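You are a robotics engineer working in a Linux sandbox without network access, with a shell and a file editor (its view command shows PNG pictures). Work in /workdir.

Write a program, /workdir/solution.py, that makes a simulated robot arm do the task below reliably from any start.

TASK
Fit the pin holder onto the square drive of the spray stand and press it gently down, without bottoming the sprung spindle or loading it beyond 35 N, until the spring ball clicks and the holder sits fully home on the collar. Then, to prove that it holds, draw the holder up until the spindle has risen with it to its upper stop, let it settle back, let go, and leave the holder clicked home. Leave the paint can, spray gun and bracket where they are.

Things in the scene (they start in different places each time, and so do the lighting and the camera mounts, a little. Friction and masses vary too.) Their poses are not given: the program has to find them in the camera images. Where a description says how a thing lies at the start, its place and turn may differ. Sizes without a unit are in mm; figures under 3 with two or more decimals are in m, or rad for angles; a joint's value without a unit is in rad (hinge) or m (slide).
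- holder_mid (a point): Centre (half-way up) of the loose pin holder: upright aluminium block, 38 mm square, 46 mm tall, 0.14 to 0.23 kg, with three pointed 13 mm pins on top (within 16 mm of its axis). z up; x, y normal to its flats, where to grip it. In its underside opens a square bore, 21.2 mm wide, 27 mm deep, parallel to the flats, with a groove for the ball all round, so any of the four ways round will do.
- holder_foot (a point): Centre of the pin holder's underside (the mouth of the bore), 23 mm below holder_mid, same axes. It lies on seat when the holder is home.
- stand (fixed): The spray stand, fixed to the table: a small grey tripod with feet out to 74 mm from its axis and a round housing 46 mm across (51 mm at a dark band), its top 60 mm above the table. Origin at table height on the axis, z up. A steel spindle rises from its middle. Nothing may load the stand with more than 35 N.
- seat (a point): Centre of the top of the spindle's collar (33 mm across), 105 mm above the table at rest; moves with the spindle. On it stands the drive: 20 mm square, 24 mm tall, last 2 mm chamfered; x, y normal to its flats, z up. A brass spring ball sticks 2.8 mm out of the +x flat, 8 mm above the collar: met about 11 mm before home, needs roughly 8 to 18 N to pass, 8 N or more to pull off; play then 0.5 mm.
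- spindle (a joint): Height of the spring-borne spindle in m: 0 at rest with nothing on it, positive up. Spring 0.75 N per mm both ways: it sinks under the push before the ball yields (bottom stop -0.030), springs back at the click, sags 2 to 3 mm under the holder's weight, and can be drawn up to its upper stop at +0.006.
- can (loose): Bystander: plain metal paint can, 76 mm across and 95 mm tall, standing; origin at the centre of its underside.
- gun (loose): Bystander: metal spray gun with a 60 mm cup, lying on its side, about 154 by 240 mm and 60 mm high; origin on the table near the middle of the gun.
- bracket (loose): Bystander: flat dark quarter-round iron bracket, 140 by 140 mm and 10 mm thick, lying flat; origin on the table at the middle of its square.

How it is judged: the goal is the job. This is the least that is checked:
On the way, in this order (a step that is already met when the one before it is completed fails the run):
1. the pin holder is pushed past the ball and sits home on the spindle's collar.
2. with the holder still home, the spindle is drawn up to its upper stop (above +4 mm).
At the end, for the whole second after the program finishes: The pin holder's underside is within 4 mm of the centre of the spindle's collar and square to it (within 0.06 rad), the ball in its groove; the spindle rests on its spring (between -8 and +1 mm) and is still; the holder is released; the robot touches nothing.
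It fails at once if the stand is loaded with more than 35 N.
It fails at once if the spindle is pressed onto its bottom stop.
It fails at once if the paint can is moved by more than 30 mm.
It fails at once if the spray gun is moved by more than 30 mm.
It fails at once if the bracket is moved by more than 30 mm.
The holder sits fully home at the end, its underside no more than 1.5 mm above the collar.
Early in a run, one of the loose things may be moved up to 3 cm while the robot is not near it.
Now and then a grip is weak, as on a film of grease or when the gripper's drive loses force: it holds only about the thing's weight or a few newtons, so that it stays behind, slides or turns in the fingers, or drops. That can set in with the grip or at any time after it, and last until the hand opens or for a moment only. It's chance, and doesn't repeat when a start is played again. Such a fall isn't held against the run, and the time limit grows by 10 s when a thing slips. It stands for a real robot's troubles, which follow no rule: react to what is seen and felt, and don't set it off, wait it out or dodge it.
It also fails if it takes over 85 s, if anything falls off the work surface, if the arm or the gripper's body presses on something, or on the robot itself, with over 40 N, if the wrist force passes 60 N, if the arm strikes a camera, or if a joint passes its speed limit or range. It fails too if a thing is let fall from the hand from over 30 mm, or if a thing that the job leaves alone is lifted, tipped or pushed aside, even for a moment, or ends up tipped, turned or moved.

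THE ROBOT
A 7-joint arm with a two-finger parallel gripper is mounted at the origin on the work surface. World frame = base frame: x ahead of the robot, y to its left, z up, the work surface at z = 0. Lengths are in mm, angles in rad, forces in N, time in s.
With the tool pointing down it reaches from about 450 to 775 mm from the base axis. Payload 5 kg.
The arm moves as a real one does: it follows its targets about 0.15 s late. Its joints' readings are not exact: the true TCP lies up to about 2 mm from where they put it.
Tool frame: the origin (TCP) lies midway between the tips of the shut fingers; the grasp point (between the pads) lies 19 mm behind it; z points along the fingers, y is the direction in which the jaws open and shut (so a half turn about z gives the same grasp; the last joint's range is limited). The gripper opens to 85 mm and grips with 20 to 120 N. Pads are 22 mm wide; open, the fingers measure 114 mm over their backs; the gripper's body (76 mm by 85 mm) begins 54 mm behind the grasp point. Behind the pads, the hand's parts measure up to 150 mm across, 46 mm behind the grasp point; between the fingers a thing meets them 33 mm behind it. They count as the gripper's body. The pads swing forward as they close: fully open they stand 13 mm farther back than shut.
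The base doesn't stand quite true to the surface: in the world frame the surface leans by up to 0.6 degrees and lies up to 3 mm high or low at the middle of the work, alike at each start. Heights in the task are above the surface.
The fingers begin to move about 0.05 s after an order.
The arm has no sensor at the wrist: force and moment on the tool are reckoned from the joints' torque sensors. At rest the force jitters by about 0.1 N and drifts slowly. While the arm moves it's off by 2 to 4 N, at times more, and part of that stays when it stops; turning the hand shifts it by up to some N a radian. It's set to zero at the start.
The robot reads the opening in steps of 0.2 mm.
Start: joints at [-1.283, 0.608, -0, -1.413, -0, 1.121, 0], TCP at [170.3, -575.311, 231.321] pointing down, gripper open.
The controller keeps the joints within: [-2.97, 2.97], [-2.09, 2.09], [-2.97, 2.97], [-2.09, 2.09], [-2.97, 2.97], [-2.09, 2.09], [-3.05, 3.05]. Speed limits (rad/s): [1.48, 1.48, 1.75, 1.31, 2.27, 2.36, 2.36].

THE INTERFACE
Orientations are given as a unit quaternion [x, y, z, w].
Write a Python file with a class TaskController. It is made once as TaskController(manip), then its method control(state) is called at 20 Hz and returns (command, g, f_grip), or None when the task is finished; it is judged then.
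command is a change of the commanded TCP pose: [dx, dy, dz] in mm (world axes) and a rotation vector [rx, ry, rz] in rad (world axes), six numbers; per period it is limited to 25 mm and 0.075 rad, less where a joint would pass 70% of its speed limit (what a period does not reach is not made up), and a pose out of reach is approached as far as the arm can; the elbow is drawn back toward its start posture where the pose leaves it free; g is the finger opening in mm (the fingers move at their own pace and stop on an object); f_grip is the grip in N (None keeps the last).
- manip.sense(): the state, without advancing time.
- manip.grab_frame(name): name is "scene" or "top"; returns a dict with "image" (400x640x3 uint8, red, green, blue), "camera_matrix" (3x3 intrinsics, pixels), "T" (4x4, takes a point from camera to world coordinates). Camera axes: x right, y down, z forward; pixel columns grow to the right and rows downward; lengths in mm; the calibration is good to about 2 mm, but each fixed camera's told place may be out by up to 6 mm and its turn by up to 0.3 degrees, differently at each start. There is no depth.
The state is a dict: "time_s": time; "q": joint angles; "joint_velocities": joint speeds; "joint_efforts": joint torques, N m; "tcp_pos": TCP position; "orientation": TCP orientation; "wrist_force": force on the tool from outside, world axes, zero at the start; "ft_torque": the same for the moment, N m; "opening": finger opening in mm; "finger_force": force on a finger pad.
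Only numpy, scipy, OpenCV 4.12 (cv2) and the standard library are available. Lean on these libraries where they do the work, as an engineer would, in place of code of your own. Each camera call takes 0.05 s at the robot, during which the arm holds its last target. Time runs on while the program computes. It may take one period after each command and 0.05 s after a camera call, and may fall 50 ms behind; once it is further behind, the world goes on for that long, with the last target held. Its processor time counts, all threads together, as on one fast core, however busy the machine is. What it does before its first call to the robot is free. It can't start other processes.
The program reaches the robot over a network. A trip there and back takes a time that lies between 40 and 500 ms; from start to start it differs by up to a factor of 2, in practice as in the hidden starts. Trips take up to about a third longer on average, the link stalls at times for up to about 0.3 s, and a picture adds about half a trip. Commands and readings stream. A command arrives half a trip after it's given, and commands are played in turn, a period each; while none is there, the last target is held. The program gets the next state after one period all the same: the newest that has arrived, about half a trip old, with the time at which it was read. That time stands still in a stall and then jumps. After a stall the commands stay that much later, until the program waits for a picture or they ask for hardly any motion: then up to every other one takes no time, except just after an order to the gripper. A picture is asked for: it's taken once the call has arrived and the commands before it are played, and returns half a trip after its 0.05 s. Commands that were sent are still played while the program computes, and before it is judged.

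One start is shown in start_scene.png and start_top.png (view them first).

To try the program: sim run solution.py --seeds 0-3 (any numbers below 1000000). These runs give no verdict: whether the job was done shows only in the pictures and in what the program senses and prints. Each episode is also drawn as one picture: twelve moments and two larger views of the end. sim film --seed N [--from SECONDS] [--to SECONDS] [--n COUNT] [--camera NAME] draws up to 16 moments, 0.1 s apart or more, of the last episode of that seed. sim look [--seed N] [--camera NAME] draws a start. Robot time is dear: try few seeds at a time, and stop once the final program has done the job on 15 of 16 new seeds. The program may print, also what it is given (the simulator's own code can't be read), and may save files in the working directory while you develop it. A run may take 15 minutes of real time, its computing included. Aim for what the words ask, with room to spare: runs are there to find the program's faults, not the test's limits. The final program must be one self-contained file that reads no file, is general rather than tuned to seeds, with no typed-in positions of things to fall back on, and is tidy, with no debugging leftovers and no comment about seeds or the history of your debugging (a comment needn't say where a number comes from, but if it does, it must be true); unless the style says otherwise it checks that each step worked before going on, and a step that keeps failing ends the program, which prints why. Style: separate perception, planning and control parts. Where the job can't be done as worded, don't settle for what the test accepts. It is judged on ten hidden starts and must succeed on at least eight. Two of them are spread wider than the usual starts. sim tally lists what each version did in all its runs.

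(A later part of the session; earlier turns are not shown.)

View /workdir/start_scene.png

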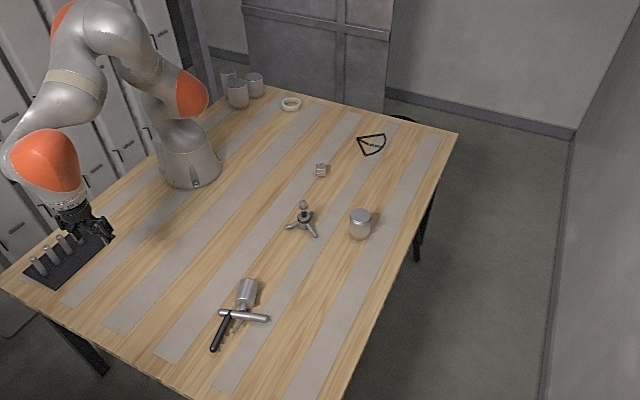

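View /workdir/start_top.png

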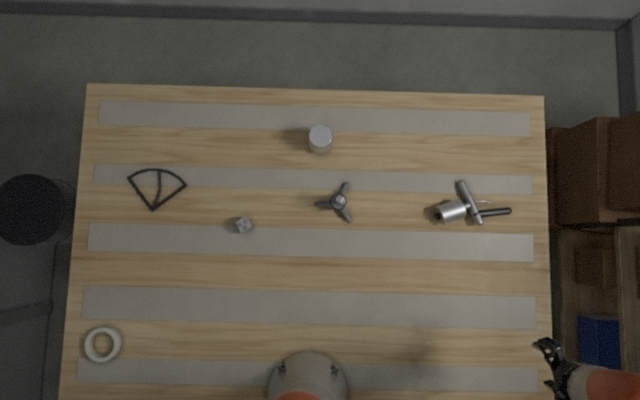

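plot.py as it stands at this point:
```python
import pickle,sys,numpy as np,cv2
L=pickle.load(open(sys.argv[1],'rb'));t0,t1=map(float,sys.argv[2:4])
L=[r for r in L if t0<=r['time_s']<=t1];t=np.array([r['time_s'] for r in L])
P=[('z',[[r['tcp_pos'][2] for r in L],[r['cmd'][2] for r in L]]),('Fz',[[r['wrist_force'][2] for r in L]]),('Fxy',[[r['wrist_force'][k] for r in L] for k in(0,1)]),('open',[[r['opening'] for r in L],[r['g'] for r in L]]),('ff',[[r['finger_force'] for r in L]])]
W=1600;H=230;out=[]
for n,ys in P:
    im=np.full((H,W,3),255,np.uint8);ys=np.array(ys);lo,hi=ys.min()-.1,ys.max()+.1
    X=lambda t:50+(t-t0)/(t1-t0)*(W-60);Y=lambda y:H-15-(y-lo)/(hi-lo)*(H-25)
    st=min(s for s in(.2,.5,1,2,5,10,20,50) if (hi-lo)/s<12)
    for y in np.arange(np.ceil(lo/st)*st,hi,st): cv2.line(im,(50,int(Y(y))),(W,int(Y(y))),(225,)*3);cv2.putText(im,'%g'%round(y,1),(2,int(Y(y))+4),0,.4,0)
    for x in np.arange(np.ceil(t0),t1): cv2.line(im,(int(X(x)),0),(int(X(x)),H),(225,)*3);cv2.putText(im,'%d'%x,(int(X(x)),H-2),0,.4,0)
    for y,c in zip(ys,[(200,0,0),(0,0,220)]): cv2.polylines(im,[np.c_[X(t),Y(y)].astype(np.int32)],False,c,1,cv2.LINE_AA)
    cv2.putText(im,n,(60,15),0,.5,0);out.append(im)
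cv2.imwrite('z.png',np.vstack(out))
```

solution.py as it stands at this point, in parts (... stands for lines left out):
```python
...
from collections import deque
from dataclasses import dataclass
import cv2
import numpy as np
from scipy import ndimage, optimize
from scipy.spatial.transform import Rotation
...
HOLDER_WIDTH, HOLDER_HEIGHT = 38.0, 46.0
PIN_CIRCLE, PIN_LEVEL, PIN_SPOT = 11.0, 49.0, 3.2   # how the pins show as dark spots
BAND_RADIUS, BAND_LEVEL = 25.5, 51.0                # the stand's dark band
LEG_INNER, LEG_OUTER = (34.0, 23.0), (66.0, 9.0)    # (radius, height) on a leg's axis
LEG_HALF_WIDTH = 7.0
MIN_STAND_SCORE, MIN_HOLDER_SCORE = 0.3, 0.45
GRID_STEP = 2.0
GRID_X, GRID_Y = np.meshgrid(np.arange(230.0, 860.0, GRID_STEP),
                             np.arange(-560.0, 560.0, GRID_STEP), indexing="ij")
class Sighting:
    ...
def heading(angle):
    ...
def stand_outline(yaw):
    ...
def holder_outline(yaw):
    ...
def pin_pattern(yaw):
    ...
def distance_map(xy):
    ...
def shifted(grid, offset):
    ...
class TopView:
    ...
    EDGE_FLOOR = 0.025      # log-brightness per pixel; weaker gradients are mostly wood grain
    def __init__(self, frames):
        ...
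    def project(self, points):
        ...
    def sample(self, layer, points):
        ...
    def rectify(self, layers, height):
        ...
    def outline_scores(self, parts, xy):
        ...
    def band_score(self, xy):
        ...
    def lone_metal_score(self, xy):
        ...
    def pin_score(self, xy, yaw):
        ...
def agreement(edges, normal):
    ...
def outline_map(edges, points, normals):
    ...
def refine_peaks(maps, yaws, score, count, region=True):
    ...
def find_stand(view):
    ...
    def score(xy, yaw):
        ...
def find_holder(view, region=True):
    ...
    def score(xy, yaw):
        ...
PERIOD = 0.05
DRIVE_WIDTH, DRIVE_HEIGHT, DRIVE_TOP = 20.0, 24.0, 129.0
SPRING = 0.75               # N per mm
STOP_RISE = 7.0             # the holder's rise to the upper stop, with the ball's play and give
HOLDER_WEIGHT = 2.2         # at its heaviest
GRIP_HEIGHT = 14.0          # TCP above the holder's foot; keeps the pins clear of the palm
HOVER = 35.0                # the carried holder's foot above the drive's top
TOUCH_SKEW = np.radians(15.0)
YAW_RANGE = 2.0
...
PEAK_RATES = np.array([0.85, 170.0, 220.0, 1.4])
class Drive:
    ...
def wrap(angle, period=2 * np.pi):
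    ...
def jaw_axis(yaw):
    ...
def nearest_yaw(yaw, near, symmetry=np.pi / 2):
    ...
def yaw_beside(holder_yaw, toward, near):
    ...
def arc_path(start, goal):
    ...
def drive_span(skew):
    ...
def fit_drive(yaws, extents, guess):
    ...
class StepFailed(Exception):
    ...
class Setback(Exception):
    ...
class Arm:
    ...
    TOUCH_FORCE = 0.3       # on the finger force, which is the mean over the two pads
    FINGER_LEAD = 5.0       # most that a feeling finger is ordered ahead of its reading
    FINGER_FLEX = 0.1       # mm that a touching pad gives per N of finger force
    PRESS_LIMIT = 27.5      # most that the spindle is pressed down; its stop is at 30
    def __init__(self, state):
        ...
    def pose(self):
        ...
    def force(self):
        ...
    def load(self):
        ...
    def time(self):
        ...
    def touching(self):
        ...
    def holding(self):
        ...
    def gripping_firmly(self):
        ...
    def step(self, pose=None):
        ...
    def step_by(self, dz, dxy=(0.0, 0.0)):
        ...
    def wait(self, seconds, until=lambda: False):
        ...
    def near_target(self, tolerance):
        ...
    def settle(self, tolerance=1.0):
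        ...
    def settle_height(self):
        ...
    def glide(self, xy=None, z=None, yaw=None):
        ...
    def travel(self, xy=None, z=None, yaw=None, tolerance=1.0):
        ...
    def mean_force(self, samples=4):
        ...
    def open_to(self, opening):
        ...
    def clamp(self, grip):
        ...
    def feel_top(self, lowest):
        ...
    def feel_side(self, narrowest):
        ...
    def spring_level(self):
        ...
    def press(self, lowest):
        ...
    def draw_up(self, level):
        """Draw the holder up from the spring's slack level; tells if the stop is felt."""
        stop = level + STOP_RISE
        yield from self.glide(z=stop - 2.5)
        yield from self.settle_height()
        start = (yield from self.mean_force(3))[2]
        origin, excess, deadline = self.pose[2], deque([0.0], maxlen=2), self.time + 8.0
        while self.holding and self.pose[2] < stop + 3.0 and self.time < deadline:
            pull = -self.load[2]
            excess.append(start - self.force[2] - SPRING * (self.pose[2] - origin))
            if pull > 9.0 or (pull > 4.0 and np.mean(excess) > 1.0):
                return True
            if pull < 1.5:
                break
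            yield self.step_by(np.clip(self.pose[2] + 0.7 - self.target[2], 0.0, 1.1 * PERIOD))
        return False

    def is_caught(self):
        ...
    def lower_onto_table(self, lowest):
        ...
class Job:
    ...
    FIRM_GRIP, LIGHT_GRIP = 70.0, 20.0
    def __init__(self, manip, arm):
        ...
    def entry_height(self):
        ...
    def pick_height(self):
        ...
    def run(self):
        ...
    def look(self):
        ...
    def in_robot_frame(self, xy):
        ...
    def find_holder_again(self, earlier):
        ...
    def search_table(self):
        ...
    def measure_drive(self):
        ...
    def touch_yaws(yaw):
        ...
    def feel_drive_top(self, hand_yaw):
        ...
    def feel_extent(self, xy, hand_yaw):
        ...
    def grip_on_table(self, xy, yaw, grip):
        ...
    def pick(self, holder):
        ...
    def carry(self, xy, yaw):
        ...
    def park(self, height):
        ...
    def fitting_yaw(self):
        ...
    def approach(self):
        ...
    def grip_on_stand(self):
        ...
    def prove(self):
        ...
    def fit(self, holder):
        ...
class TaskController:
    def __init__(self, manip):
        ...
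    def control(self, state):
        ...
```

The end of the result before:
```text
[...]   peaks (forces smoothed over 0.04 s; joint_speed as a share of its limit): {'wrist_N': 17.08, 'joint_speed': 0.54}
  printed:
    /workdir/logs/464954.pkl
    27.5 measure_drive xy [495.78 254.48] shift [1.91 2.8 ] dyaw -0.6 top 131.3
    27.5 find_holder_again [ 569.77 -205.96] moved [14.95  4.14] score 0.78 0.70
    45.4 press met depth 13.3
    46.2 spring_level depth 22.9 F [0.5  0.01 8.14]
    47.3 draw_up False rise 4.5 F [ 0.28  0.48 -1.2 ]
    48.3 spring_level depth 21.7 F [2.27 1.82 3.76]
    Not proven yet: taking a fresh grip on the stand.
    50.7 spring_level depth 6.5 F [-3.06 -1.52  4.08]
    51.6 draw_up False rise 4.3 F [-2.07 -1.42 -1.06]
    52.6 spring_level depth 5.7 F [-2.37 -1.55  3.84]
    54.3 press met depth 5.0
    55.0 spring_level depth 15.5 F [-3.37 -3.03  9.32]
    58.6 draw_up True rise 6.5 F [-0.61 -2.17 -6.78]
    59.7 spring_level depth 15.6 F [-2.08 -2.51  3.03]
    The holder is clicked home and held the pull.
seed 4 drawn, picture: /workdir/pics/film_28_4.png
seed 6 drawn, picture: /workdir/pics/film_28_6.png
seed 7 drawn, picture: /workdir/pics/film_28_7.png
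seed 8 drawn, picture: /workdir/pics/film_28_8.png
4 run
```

```bash
cd /workdir; python3 plot.py logs/464954.pkl 40 61; cp z.png z1.png; python3 plot.py logs/432637.pkl 36 48; cp z.png z2.png;python3 plot.py logs/436221.pkl 40 53
```

View /workdir/z1.png

View /workdir/z2.png

View /workdir/z.png

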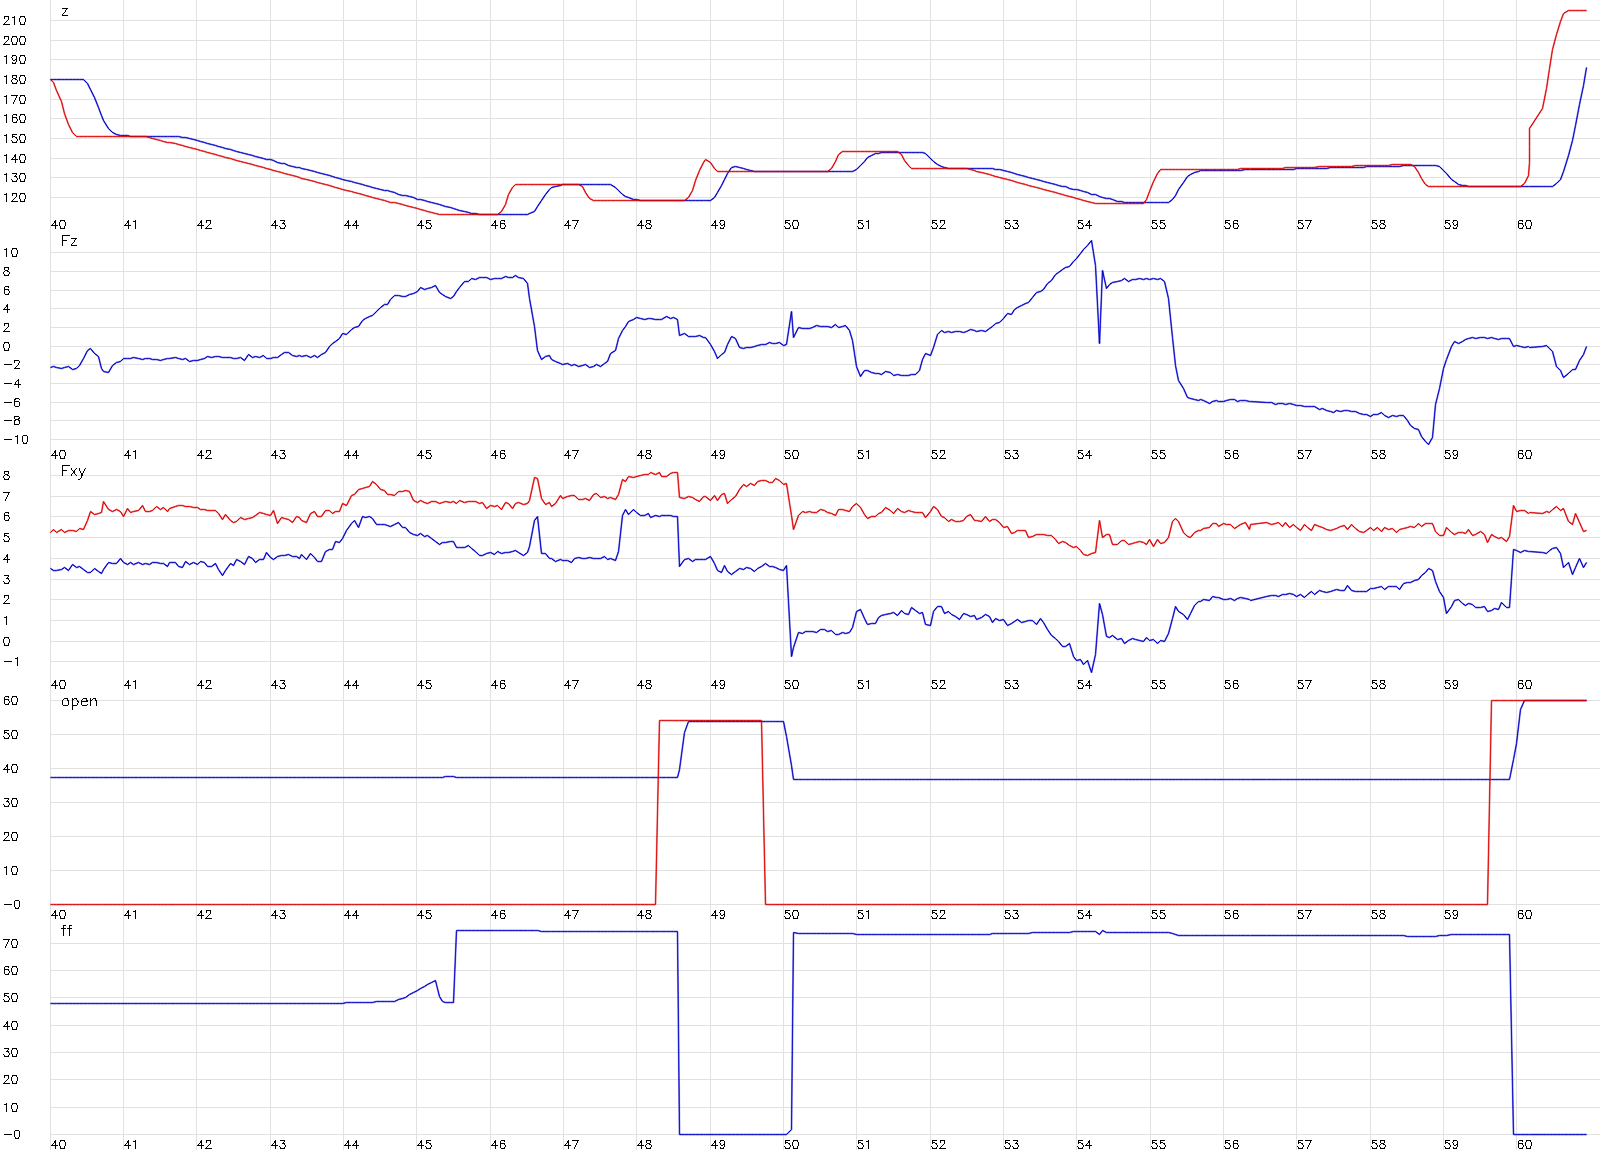

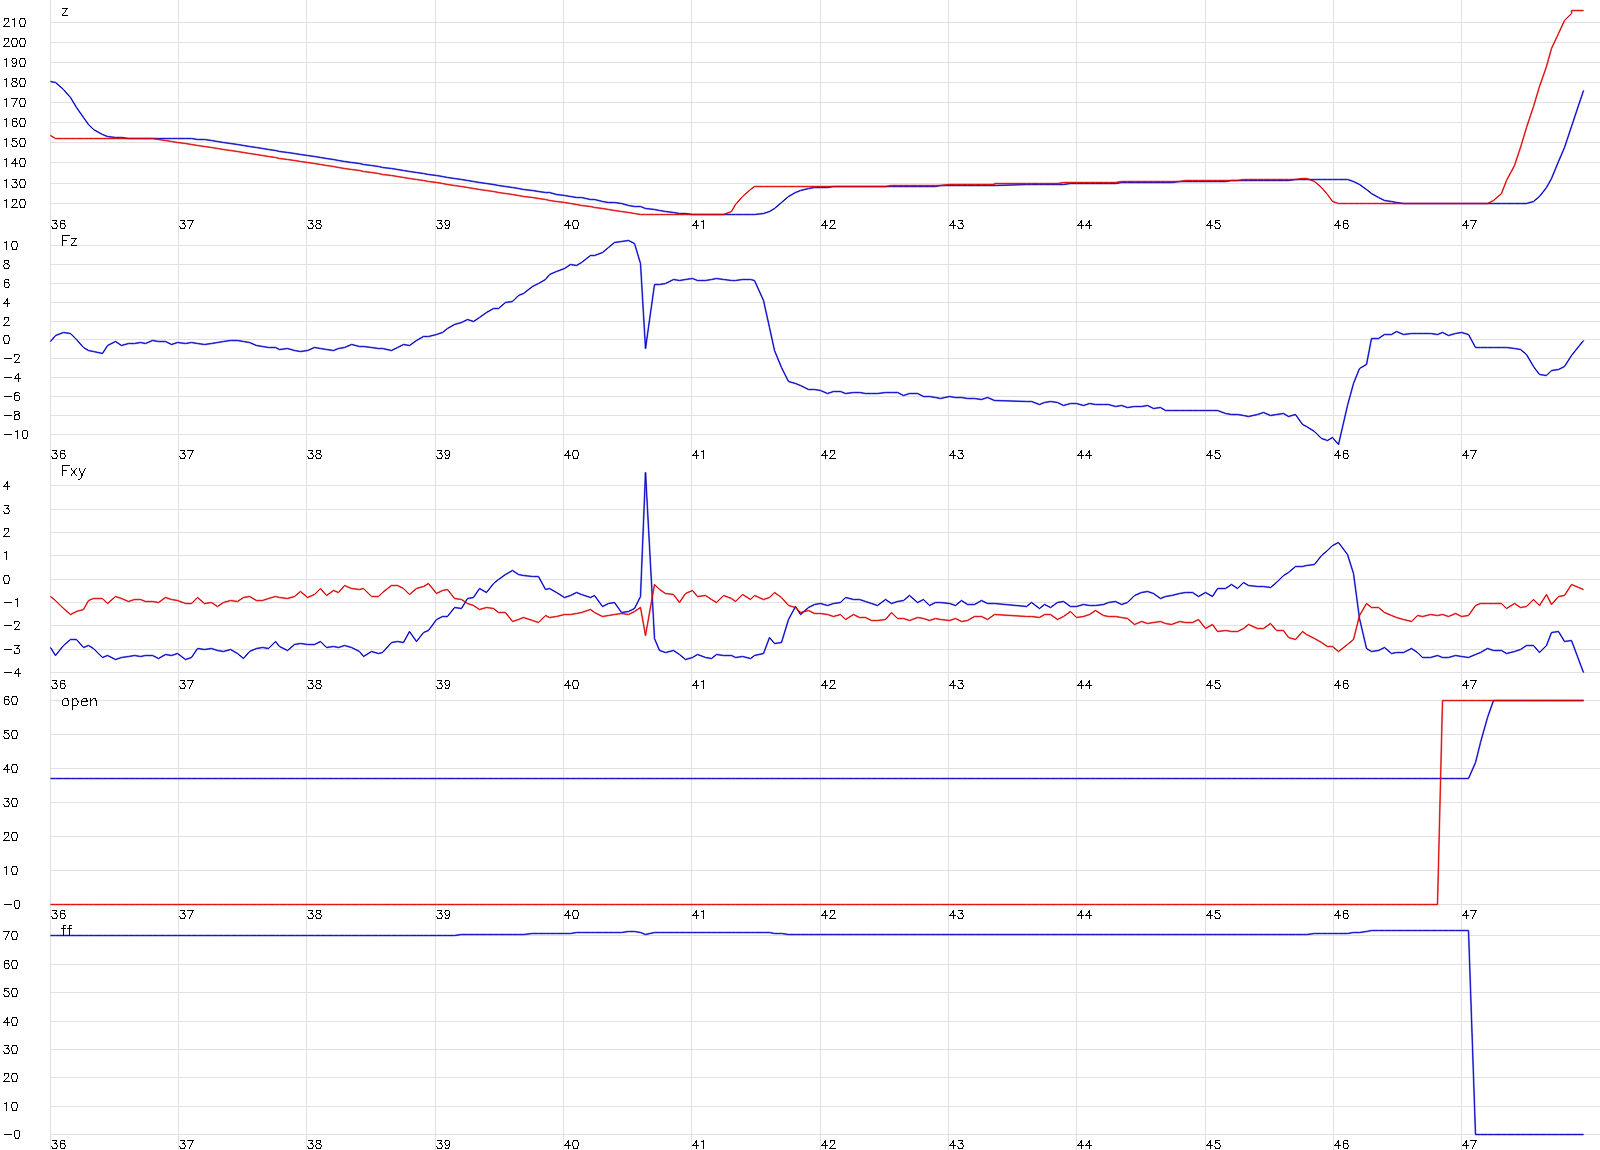

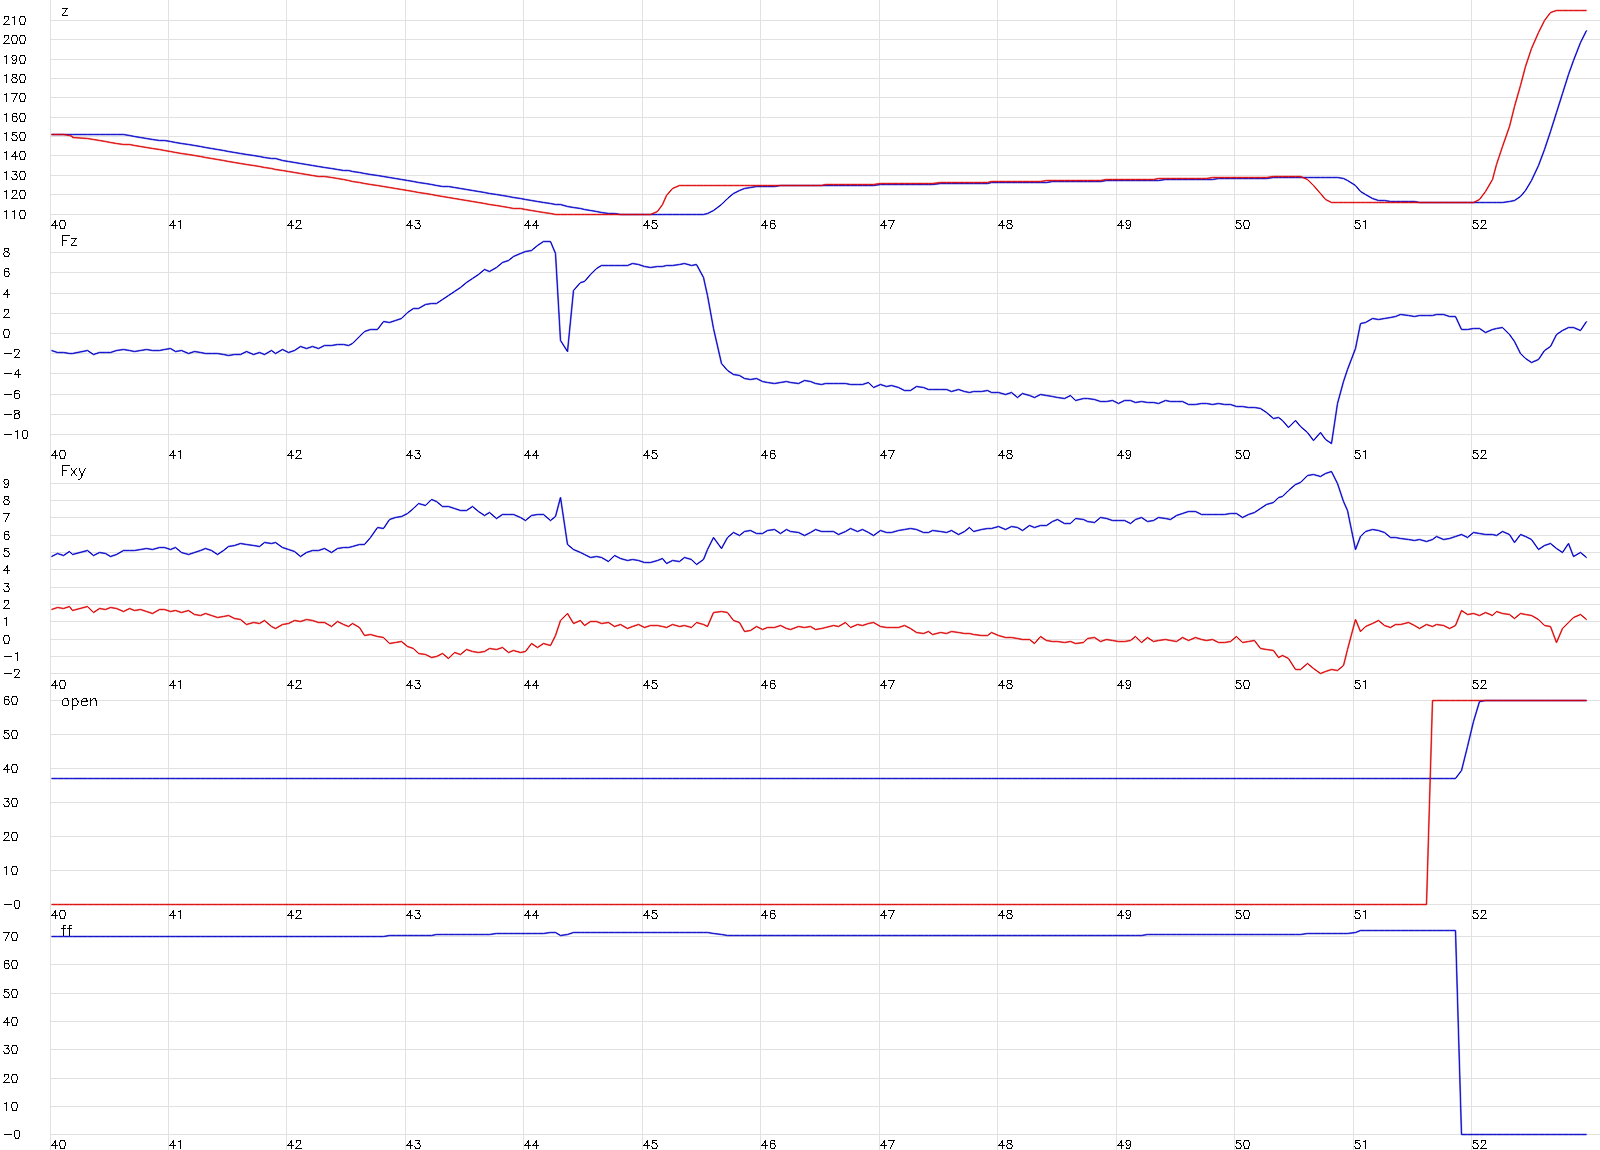

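```bash
cd /workdir; sed -i 's/self.pose\[2\] < stop + 3.0 and/self.pose[2] < stop + 4.0 and/; s/maxlen=2), self.time + 8.0/maxlen=2), self.time + 10.0/' p_ctl.py; cat p_head.py p_perc.py p_plan.py p_ctl.py > solution.py
cat > f1.py <<'E'

_fs=find_stand
def find_stand(v):
    s=_fs(v); s.yaw=wrap(s.yaw,2*np.pi/3); s.yaw-=np.sign(s.yaw)*np.radians(30); return s
_ap=Job.approach; _n=[0]
def approach(s):
    _n[0]+=1; xy=s.drive.xy
    if _n[0]==1: s.drive.xy=xy+(4,3)
    yield from _ap(s); s.drive.xy=xy
Job.approach=approach
E
cat > f2.py <<'E'

_ca=Job.carry; _n=[0]
def carry(s,xy,yaw):
    _n[0]+=1
    for i,c in enumerate(_ca(s,xy,yaw)):
        if _n[0]==1 and i==36: s.arm.opening=44.
        if _n[0]==1 and i==42: s.arm.opening=0.
        yield c
Job.carry=carry
E
cat solution.py f1.py tail.py > dev1.py; cat solution.py f2.py tail.py > dev2.py; sim run dev1.py --seeds 9; sim run dev2.py --seeds 10-11
```

```text
seed 9: ran (89.17 s, 1.14 s of it while the program computed)
  peaks (forces smoothed over 0.04 s; joint_speed as a share of its limit): {'wrist_N': 18.03, 'joint_speed': 0.54}
  printed:
    /workdir/logs/444948.pkl
    29.2 measure_drive xy [ 463.19 -142.18] shift [-6.35 -3.1 ] dyaw 121.2 top 132.4
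    29.2 find_holder_again [657.46 160.24] moved [17.62  7.09] score 0.66 0.66
    46.8 press met depth -8.6
    47.2 spring_level depth -7.7 F [-2.95 -1.06 19.9 ]
    48.4 draw_up False rise 4.4 F [-0.11 -1.08 -1.1 ]
    49.4 spring_level depth -6.7 F [-0.94 -2.25  2.42]
    51.4 is_caught False
    Trying again: the holder did not go onto the drive.
    80.8 press met depth 10.6
    81.6 spring_level depth 20.9 F [-1.66  1.94  9.26]
    85.1 draw_up True rise 6.5 F [ 2.74  2.77 -8.14]
    86.1 spring_level depth 22.7 F [-0.37  0.73  1.62]
    The holder is clicked home and held the pull.
seed 9 drawn, picture: /workdir/pics/film_29_9.png
1 run
seed 10: stopped at 53.33 s: the force at the wrist passed 60 N (53.33 s, 1.08 s of it while the program computed)
  peaks (forces smoothed over 0.04 s; joint_speed as a share of its limit): {'wrist_N': 62.25, 'joint_speed': 0.54}
  printed:
    /workdir/logs/471493.pkl
    29.8 measure_drive xy [555.33 170.27] shift [ 1.7  -1.68] dyaw 0.2 top 131.1
    29.8 find_holder_again [ 495.85 -280.87] moved [  6.73 -19.93] score 0.85 0.85
    Trying again: the holder slipped out of the fingers.
seed 11: ran (43.35 s, 1.06 s of it while the program computed)
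  peaks (forces smoothed over 0.04 s; joint_speed as a share of its limit): {'wrist_N': 20.56, 'joint_speed': 0.52}
  printed:
    /workdir/logs/441586.pkl
    22.1 measure_drive xy [407.56 128.12] shift [7.94 0.31] dyaw 0.1 top 131.9
    22.1 find_holder_again [ 561.95 -151.81] moved [-9.37 25.84] score 0.80 0.76
    Trying again: the holder slipped out of the fingers.
    Not proven yet: taking a fresh grip on the stand.
    Stopped: the holder is neither on the stand nor upright on the table.
seed 10 drawn, picture: /workdir/pics/film_31_10.png
seed 11 drawn, picture: /workdir/pics/film_31_11.png
2 run
```

View /workdir/pics/film_31_10.png

View /workdir/pics/film_31_11.png

```bash
cd /workdir; python3 plot.py logs/444948.pkl 40 70
```

View /workdir/z.png

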